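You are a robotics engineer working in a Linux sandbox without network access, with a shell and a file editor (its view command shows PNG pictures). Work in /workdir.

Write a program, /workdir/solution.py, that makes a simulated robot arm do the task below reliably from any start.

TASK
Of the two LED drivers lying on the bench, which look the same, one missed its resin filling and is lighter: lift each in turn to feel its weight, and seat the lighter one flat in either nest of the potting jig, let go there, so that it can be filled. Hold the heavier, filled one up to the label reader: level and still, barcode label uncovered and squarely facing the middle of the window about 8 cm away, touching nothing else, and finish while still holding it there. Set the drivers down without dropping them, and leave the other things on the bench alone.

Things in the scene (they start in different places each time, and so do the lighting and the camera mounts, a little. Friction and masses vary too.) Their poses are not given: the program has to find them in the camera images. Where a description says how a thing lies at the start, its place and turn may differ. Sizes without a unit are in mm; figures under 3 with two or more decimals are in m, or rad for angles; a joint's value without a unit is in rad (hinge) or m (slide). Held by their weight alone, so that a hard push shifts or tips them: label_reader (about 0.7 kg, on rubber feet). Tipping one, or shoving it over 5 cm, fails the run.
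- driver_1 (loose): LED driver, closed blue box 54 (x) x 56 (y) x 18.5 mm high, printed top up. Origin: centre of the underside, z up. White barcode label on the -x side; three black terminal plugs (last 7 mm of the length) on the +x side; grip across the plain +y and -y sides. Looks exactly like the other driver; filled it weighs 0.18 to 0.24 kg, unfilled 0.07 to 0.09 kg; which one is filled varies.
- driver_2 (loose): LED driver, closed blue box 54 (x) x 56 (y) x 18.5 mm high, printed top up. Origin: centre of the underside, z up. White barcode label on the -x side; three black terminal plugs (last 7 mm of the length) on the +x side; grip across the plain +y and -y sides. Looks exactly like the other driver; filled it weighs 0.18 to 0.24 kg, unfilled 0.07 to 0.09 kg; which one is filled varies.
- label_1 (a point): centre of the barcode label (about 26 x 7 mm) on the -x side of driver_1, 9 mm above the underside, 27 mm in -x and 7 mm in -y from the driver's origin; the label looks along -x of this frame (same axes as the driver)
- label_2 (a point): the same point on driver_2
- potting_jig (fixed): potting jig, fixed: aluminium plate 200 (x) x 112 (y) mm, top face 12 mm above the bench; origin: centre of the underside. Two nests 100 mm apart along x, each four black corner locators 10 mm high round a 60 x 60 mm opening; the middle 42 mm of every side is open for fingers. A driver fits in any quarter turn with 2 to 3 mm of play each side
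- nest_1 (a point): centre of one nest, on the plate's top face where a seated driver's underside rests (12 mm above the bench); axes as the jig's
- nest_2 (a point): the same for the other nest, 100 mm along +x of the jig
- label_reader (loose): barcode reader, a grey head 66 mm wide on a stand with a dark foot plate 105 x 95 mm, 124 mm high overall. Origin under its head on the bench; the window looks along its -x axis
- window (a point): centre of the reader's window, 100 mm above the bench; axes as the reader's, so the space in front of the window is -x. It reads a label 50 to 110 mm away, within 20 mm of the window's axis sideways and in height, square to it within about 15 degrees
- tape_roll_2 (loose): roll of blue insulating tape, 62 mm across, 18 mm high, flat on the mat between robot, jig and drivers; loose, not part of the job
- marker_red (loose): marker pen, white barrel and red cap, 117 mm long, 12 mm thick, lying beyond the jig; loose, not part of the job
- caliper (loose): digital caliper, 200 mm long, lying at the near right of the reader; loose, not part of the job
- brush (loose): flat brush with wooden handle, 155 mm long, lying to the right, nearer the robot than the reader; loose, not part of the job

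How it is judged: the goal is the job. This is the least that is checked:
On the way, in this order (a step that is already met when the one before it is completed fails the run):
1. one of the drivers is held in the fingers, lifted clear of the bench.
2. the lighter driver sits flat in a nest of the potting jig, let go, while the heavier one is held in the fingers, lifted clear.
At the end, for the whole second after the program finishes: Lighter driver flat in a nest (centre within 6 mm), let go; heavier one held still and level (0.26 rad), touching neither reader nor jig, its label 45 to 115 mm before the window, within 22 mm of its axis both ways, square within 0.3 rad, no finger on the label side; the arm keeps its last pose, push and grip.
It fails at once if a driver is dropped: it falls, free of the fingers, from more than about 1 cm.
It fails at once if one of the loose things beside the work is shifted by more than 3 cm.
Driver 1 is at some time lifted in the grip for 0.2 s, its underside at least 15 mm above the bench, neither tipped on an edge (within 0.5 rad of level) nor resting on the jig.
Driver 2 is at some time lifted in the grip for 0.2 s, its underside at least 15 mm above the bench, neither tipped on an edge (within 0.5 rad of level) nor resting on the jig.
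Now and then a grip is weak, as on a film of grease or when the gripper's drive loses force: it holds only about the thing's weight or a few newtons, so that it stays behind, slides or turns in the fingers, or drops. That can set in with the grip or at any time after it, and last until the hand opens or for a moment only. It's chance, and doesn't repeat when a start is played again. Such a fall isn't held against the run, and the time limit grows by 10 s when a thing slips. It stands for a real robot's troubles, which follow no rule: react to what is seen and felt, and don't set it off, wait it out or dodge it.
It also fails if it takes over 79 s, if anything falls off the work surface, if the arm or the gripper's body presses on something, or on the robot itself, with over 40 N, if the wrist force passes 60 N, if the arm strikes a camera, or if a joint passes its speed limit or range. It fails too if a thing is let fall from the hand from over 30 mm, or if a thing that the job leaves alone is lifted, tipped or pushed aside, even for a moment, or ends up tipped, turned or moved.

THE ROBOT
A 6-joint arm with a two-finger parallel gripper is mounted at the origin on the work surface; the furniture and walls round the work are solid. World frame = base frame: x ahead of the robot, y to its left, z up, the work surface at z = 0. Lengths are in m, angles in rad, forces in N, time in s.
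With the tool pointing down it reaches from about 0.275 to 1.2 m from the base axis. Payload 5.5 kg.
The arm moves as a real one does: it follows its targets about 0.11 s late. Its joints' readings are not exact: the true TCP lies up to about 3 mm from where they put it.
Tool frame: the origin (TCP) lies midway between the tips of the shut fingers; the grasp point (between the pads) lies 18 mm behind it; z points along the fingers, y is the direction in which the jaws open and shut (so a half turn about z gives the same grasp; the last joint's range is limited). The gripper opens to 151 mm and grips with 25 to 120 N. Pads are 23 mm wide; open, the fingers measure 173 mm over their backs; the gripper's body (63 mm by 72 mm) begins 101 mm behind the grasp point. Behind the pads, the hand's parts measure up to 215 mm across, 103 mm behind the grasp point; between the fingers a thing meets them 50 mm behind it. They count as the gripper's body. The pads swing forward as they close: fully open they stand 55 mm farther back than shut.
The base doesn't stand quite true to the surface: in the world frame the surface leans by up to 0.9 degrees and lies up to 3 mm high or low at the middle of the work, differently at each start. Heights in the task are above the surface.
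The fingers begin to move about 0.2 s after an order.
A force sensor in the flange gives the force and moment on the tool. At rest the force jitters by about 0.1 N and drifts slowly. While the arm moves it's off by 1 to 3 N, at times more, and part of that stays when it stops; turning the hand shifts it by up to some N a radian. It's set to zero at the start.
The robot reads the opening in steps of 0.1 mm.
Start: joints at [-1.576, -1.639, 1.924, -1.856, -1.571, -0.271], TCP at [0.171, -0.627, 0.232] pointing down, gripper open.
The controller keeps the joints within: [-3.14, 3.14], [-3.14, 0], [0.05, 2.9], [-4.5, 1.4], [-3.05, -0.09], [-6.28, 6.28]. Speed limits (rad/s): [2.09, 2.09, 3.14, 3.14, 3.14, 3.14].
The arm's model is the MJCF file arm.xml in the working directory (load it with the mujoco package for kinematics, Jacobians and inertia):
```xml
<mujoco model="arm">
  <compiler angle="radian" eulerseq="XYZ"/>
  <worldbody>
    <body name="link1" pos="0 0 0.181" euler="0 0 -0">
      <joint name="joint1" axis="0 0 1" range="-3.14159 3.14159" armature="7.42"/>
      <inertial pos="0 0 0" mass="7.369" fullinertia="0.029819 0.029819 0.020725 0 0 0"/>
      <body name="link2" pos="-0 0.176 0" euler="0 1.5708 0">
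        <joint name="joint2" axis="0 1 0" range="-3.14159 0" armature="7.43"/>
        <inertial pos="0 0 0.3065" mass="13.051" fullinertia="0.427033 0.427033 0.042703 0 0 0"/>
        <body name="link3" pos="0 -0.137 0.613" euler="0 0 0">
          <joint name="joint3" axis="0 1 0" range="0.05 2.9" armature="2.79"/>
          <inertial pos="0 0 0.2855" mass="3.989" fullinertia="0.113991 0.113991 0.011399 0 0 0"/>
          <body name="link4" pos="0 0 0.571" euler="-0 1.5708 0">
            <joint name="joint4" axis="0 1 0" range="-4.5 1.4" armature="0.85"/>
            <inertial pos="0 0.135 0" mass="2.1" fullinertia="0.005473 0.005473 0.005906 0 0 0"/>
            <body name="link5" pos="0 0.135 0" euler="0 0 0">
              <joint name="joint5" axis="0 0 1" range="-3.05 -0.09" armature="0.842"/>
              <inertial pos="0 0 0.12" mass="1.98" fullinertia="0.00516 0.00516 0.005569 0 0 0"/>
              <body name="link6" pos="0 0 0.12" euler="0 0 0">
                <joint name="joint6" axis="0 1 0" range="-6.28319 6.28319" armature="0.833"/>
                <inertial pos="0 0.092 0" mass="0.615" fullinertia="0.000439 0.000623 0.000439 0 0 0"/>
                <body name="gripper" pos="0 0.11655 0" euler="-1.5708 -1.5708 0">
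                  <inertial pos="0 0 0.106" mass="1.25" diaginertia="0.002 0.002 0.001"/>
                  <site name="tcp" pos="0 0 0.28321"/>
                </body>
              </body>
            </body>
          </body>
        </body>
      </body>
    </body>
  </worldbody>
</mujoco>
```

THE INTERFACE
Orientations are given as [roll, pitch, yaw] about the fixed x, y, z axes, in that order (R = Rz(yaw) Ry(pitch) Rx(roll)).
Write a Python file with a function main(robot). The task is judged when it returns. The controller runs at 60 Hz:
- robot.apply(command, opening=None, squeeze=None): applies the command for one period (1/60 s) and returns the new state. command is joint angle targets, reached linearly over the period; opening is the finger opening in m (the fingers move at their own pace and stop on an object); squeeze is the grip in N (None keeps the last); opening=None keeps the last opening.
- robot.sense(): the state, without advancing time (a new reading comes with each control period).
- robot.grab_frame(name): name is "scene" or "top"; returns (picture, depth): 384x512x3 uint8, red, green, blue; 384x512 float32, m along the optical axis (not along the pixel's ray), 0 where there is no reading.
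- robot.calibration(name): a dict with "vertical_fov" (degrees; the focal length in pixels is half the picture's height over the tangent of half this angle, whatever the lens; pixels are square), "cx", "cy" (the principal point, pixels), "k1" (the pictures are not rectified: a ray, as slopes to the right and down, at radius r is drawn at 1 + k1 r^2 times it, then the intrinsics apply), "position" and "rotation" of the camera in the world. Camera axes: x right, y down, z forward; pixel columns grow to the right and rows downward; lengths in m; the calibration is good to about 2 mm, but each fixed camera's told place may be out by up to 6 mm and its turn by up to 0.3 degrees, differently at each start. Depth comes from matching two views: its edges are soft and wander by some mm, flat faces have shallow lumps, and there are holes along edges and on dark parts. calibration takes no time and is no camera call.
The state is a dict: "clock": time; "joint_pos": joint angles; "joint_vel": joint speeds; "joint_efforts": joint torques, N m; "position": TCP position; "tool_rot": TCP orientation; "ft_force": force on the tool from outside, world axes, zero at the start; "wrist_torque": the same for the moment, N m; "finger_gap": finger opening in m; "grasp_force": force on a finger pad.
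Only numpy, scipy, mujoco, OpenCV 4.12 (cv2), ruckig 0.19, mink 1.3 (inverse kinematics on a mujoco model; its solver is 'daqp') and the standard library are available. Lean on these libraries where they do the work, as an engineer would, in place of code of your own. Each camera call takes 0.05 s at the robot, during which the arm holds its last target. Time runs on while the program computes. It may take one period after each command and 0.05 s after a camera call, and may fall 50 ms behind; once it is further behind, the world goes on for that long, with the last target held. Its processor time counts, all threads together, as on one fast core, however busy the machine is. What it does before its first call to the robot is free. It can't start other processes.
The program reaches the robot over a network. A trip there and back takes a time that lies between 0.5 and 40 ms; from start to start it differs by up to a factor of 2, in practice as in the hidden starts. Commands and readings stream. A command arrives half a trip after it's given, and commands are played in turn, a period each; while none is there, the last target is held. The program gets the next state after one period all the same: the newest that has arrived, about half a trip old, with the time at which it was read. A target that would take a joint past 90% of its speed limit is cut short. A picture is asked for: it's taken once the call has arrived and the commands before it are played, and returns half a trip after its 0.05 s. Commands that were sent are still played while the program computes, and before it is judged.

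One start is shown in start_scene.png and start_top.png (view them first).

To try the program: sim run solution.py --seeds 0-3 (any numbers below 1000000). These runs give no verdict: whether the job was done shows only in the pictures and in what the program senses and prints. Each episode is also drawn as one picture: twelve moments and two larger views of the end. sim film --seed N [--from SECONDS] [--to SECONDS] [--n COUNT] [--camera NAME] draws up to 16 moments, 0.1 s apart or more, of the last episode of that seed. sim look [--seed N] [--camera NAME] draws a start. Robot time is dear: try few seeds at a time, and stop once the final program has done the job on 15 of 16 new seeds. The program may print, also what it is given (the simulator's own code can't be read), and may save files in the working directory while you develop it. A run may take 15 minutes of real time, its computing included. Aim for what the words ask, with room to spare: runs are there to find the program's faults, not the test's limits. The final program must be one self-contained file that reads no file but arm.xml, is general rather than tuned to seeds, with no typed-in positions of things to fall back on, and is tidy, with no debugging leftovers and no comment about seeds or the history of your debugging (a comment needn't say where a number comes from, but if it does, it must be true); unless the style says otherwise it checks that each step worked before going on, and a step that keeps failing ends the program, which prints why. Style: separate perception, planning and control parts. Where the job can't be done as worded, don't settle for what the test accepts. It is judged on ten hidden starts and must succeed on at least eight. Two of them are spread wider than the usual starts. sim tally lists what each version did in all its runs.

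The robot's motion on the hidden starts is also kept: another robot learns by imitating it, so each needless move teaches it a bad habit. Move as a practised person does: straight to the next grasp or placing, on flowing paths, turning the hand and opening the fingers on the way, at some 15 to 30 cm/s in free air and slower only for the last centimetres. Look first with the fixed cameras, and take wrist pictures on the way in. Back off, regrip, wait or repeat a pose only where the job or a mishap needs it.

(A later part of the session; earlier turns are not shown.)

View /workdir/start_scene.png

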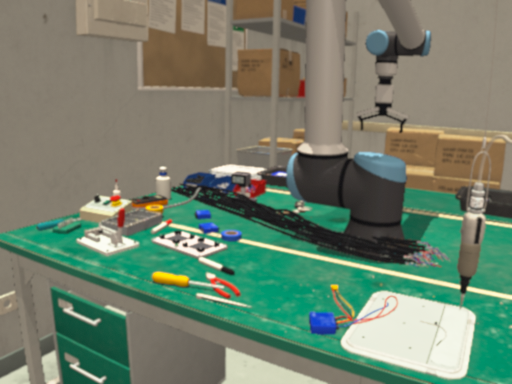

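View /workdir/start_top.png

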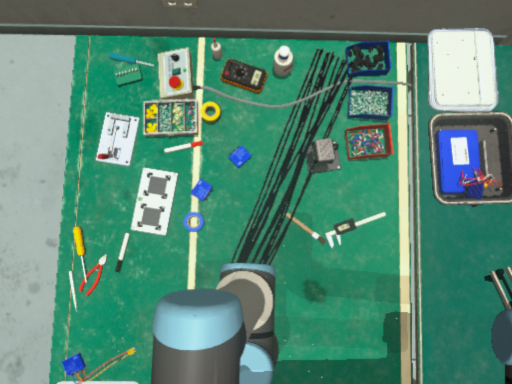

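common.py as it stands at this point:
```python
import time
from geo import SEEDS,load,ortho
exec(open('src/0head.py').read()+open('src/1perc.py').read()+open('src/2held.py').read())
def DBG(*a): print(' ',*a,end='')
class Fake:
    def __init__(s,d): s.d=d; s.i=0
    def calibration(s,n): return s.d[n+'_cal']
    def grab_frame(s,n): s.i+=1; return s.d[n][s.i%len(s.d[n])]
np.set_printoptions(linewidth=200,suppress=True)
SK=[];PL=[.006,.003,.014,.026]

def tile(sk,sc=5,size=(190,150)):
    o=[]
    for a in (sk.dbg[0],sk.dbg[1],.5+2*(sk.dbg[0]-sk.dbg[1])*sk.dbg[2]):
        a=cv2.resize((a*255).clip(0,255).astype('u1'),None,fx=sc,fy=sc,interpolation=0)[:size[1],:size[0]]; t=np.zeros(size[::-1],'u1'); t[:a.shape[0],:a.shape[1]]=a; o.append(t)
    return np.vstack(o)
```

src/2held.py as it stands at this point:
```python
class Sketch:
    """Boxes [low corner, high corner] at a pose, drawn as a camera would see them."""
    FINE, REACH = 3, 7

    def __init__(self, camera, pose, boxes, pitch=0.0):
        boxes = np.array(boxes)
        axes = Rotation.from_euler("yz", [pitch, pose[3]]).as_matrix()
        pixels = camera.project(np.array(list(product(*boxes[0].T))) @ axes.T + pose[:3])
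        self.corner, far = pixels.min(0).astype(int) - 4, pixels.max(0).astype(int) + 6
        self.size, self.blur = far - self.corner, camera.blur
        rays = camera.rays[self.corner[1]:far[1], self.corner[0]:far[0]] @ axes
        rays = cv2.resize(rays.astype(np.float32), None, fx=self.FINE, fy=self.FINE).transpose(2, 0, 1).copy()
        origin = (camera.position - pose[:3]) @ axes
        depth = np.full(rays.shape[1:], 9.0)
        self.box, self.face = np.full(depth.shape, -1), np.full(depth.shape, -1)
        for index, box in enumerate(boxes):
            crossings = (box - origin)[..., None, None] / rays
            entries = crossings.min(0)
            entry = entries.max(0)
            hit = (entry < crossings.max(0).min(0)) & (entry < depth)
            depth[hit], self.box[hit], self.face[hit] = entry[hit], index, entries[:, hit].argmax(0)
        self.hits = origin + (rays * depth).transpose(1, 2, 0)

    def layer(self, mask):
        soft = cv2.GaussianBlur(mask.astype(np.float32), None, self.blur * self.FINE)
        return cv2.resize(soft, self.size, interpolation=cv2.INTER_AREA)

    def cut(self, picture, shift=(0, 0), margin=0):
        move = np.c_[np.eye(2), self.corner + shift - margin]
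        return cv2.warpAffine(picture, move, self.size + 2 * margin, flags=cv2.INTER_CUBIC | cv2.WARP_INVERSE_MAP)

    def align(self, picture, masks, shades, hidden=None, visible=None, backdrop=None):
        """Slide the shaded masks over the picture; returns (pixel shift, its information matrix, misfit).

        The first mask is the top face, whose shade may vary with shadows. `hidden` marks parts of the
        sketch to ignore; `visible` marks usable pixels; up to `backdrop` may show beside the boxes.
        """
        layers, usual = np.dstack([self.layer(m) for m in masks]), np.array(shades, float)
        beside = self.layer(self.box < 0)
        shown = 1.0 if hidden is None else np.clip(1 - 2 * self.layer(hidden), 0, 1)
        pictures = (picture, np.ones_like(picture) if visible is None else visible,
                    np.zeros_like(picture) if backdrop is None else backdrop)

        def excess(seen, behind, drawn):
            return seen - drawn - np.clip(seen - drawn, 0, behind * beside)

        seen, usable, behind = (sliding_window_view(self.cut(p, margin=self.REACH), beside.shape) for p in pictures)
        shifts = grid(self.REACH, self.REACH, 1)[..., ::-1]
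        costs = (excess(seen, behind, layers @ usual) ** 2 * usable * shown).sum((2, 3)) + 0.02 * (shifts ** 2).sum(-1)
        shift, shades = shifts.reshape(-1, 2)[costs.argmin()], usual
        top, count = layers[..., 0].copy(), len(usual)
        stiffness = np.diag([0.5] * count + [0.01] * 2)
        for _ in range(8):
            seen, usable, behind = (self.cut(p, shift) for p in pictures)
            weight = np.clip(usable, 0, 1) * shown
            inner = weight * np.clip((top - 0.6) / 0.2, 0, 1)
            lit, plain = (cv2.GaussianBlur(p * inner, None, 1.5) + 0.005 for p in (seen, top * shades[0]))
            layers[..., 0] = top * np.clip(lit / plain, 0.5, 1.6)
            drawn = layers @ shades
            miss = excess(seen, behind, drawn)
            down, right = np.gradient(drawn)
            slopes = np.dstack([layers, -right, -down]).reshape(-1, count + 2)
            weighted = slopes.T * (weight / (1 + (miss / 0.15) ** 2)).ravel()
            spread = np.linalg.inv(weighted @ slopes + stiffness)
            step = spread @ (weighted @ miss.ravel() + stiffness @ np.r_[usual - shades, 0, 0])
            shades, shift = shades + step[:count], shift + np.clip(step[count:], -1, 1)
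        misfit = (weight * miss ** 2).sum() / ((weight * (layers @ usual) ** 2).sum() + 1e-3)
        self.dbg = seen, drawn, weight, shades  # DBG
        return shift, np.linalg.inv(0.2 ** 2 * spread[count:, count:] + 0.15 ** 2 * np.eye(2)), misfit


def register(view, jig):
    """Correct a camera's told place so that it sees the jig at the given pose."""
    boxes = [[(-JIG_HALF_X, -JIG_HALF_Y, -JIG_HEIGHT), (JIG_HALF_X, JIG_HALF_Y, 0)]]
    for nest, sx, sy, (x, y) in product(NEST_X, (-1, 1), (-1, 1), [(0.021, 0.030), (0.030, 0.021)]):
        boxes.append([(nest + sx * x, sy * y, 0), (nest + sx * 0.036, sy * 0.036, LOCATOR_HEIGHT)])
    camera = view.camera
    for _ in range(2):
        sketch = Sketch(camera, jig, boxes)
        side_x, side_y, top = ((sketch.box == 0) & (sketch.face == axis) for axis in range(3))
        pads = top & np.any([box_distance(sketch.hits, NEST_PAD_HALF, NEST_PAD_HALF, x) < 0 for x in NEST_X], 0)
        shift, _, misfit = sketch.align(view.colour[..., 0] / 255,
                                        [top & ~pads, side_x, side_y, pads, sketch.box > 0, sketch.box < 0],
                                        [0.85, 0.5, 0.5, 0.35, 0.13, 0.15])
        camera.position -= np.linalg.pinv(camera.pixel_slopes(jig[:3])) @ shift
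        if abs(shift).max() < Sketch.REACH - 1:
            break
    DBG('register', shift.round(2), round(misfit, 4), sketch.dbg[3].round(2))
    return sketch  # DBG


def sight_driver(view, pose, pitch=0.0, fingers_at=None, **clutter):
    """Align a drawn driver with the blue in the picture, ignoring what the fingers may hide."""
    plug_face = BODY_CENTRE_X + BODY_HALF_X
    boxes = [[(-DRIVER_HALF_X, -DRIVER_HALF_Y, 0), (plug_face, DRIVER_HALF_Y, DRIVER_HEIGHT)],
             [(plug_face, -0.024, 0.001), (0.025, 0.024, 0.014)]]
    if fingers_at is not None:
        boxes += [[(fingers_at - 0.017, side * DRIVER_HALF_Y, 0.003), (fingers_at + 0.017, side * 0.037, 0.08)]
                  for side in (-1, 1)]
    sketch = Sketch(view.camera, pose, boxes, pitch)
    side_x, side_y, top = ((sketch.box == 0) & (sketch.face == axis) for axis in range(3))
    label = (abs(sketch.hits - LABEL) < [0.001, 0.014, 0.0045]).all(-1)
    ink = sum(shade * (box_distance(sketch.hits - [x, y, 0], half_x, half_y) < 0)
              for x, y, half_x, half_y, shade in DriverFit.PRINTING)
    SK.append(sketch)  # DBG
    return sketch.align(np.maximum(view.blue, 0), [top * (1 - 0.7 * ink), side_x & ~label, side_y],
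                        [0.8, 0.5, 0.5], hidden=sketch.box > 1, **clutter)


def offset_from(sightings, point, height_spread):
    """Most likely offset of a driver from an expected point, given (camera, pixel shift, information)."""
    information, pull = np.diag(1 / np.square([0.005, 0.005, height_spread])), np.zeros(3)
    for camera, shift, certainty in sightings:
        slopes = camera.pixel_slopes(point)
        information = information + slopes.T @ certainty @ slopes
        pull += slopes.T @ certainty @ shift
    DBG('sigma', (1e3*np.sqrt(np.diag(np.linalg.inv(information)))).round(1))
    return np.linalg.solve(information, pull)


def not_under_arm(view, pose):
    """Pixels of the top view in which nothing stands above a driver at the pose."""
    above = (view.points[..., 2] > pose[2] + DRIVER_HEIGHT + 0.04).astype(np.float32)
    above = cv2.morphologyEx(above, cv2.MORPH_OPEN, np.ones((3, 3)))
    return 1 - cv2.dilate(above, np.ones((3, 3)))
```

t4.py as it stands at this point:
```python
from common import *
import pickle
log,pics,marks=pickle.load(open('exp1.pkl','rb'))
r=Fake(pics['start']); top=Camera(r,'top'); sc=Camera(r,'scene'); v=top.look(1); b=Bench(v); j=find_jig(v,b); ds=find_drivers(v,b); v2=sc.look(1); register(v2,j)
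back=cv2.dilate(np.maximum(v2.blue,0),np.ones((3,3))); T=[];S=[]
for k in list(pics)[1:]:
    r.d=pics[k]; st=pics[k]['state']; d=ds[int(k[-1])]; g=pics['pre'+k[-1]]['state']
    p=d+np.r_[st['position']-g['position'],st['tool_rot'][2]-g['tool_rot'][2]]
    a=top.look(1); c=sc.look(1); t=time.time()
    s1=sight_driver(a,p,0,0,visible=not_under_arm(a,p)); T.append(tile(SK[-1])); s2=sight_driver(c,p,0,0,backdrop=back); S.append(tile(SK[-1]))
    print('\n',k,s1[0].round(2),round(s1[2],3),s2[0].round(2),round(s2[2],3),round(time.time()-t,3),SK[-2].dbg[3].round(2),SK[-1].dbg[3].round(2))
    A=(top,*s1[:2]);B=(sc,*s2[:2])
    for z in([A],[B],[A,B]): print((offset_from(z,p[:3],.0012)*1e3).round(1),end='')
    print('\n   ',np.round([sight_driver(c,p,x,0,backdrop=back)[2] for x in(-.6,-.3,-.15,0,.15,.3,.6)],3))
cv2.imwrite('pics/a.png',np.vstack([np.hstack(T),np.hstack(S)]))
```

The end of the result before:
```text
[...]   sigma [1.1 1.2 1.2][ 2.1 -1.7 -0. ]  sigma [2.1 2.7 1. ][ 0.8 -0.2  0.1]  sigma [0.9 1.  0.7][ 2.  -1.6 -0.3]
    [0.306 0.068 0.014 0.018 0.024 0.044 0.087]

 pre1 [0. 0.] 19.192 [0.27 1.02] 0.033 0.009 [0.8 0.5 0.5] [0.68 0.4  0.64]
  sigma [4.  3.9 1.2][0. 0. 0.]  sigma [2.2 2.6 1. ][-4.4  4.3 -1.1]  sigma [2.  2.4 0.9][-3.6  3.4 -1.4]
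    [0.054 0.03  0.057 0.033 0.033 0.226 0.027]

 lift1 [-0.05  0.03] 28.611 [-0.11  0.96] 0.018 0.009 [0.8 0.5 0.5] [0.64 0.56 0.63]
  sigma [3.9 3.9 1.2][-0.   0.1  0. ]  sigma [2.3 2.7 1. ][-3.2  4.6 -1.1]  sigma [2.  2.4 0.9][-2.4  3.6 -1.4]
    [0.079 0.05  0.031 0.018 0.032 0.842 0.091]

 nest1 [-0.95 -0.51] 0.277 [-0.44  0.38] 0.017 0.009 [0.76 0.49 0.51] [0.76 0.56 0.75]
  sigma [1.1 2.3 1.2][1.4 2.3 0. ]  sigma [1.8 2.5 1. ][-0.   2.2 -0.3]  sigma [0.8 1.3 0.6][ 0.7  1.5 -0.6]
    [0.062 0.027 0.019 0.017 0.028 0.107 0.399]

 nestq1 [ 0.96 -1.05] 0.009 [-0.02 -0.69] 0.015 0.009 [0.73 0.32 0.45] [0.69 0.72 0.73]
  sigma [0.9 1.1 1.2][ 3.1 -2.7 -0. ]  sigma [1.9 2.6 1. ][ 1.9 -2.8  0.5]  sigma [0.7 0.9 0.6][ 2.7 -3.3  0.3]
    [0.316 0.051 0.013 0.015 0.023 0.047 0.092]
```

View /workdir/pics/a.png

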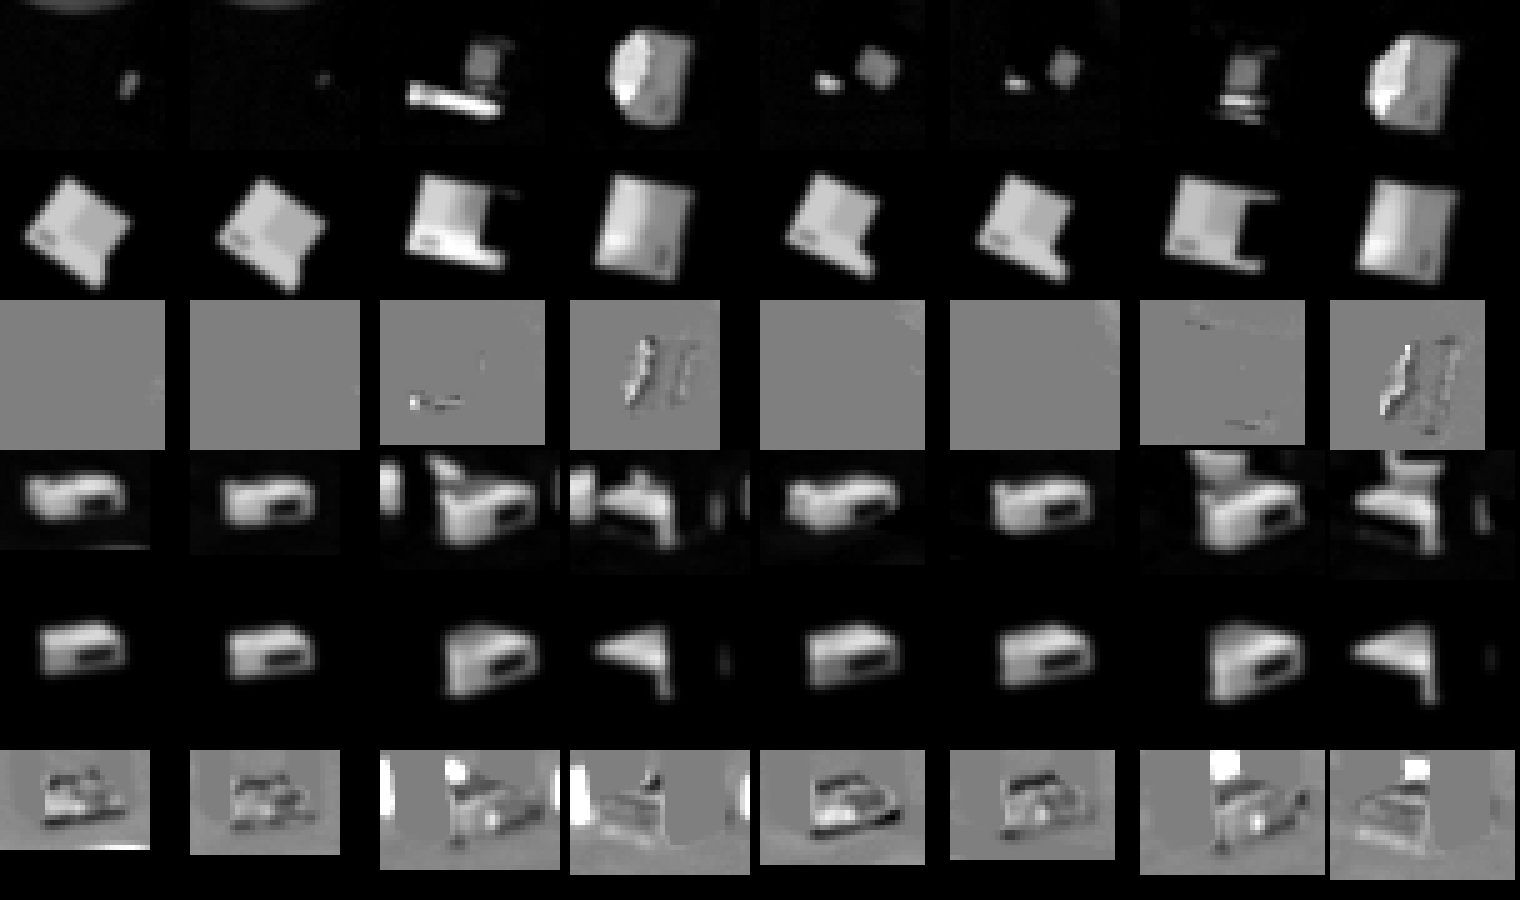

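```bash
cd /workdir; python - <<'E'
s=open('src/2held.py').read()
s=s.replace('''        axes = Rotation.from_euler("yz", [pitch, pose[3]]).as_matrix()
        pixels = camera.project(np.array(list(product(*boxes[0].T))) @ axes.T + pose[:3])
''','''        level, axes = Rotation.from_euler("yz", [[0, pose[3]], [pitch, pose[3]]]).as_matrix()
        pixels = camera.project(np.array(list(product(*boxes[0].T))) @ level.T + pose[:3])
''').replace("        origin = (camera.position - pose[:3]) @ axes\n","        pivot = boxes[0].mean(0)\n        origin = pivot + (camera.position - pose[:3] - level @ pivot) @ axes\n")
s=s.replace("""            lit, plain = (cv2.GaussianBlur(p * inner, None, 1.5) + 0.005 for p in (seen, top * shades[0]))
""","""            lit, plain = (cv2.GaussianBlur(p * inner, None, 1.5) + 0.005
                          for p in (seen - layers[..., 1:] @ shades[1:], top * shades[0]))
""")
s=s.replace("[0.01] * 2)","[0.001] * 2)")
s=s.replace("shown = 1.0 if hidden is None else np.clip(1 - 2 * self.layer(hidden), 0, 1)","shown = 1.0 if hidden is None else np.clip(1 - 2 * self.layer(hidden), 0, 1)")
a=s.index("    if fingers_at is not None:"); b=s.index("    side_x, side_y, top = ((sketch.box == 0) & (sketch.face == axis) for axis in range(3))\n    label")
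s=s[:a]+'''    hidden = None
    if fingers_at is not None:
        near = np.sign(to_local(pose, view.camera.position)[1])
        finger = [(fingers_at - 0.016, near * DRIVER_HALF_Y, 0.003), (fingers_at + 0.016, near * 0.037, 0.08)]
        hidden = Sketch(view.camera, pose, [boxes[0], finger]).box == 1
    sketch = Sketch(view.camera, pose, boxes, pitch)
'''+s[b:]
s=s.replace("hidden=sketch.box > 1","hidden")
open('src/2held.py','w').write(s)
E
python t4.py | grep -A2 nest
cat > t5.py <<'E'
from common import *
import common
common.DBG=lambda *a:0
T=[];O=[]
for s in SEEDS:
    d=load(s); r=Fake(d); cam=Camera(r,'top'); v=cam.look(3); b=Bench(v); j=find_jig(v,b)
    c2=Camera(r,'scene'); v2=c2.look(1); p0=c2.position.copy(); register(v2,j); dd=c2.position-p0
    a=ortho(cam,v.colour,(.23,0,.2),-np.pi/2,.1,.0008); T.append(a)
    R,G,B=cv2.split(a); m=(B>1.3*R)&(B>1.05*G)&(G>1.15*R)&(B>60)&(B<1.45*G)
    m=max(blobs(m,50,1e9),key=np.sum); i,k=np.nonzero(m); a[m&~cv2.erode(m.astype('u1'),None).astype(bool)]=(255,0,0)
    x=.23+.1-.0008*(np.percentile(i,3)); y=.1-.0008*(np.percentile(k,[1,99]).mean()+.5)
    O.append([x*1e3,y*1e3,dd@c2.rotation[:,0]*1e3,*c2.rotation[:2,0],*cam.position[:2]*1e3])
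O=np.array(O); print(O.round(2)); e=O[:,:2]-O[:,:2].mean(0); l=(e*O[:,3:5]).sum(1); print(O.mean(0),e.std(0),O[:,2].std(),(O[:,2]-l).std(),np.corrcoef(l,O[:,2])[0,1])
T.append(np.mean(T,0))
cv2.imwrite('pics/a.png',np.vstack([np.hstack(T[i:i+6]) for i in (0,6,12)])[...,::-1].clip(0,255).astype('u1'))
E
python t5.py
```

View /workdir/pics/a.png

```text
 nest0 [-0.11 -0.45] 0.01 [-0.47  0.46] 0.023 0.01 [0.84 0.49 0.48] [0.86 0.54 0.67]
  sigma [0.9 2.  1.2][1.3 0.3 0. ]  sigma [2.  2.5 1. ][-0.3  2.7 -0.4]  sigma [0.6 1.  0.6][ 1.3  0.7 -1.1]
    [0.104 0.048 0.034 0.023 0.044 0.154 0.281]
--
 nestq0 [ 0.61 -0.79] 0.008 [-1.15  0.25] 0.015 0.01 [0.79 0.34 0.5 ] [0.84 0.29 0.48]
  sigma [0.8 1.2 1.2][ 2.4 -1.7 -0. ]  sigma [2.  2.6 1. ][ 1.9  2.6 -0.1]  sigma [0.7 1.  0.6][ 3.  -0.5 -0.9]
    [0.117 0.065 0.014 0.015 0.017 0.042 0.146]
--
 nest1 [-1.44 -0.65] 0.495 [-0.24  0.48] 0.02 0.01 [0.74 0.5  0.51] [0.86 0.55 0.68]
  sigma [1.2 3.  1.2][1.7 2.9 0. ]  sigma [1.8 2.5 1. ][-0.8  2.4 -0.4]  sigma [0.9 1.4 0.7][ 0.5  1.1 -0.9]
    [0.076 0.033 0.023 0.02  0.035 0.131 0.493]
--
 nestq1 [ 0.93 -1.03] 0.01 [-1.2   0.13] 0.017 0.01 [0.76 0.34 0.44] [0.87 0.15 0.57]
  sigma [0.8 1.1 1.2][ 3.1 -2.6 -0. ]  sigma [1.8 2.5 1. ][ 2.4  2.  -0. ]  sigma [0.6 0.8 0.5][ 3.7 -1.3 -1. ]
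    [0.341 0.14  0.024 0.017 0.02  0.034 0.115]
[[190.8   46.   -11.16  -0.86  -0.51 323.57 -25.66]
 [165.2   52.09   2.02  -0.85  -0.53 340.36 -23.46]
 [203.6   53.6   -3.66  -0.85  -0.52 305.49 -46.99]
 [168.4   48.8    4.89  -0.85  -0.52 337.48 -22.71]
 [184.4   54.4    7.67  -0.86  -0.52 322.64 -48.67]
 [187.6   47.2   -4.53  -0.85  -0.53 314.49 -32.68]
 [205.2   45.6   -9.91  -0.86  -0.51 311.54 -23.39]
 [198.    41.2    5.68  -0.84  -0.53 292.37 -20.84]
 [206.    48.     2.86  -0.85  -0.53 289.66 -22.63]
 [197.2   40.8    6.92  -0.85  -0.52 300.32 -22.31]
 [179.6   52.8   10.    -0.85  -0.53 315.62 -34.66]
 [225.2   54.    -7.56  -0.85  -0.52 276.37 -41.69]
 [188.4   32.4    0.83  -0.85  -0.53 316.94  -6.31]
 [176.4   50.    -7.04  -0.84  -0.54 341.34 -27.26]
 [203.6   36.4   -4.64  -0.85  -0.53 298.97 -14.35]
 [187.6   59.2    3.06  -0.85  -0.53 308.54 -43.33]
 [182.    37.2   -6.26  -0.84  -0.54 321.29  -8.63]]
[191.12941176  47.04070588  -0.63743204  -0.85000825  -0.52628194 312.76322574 -27.38482783] [14.70285145  7.13557902] 6.428405565998282 12.560063599381252 0.28518878458006164
```

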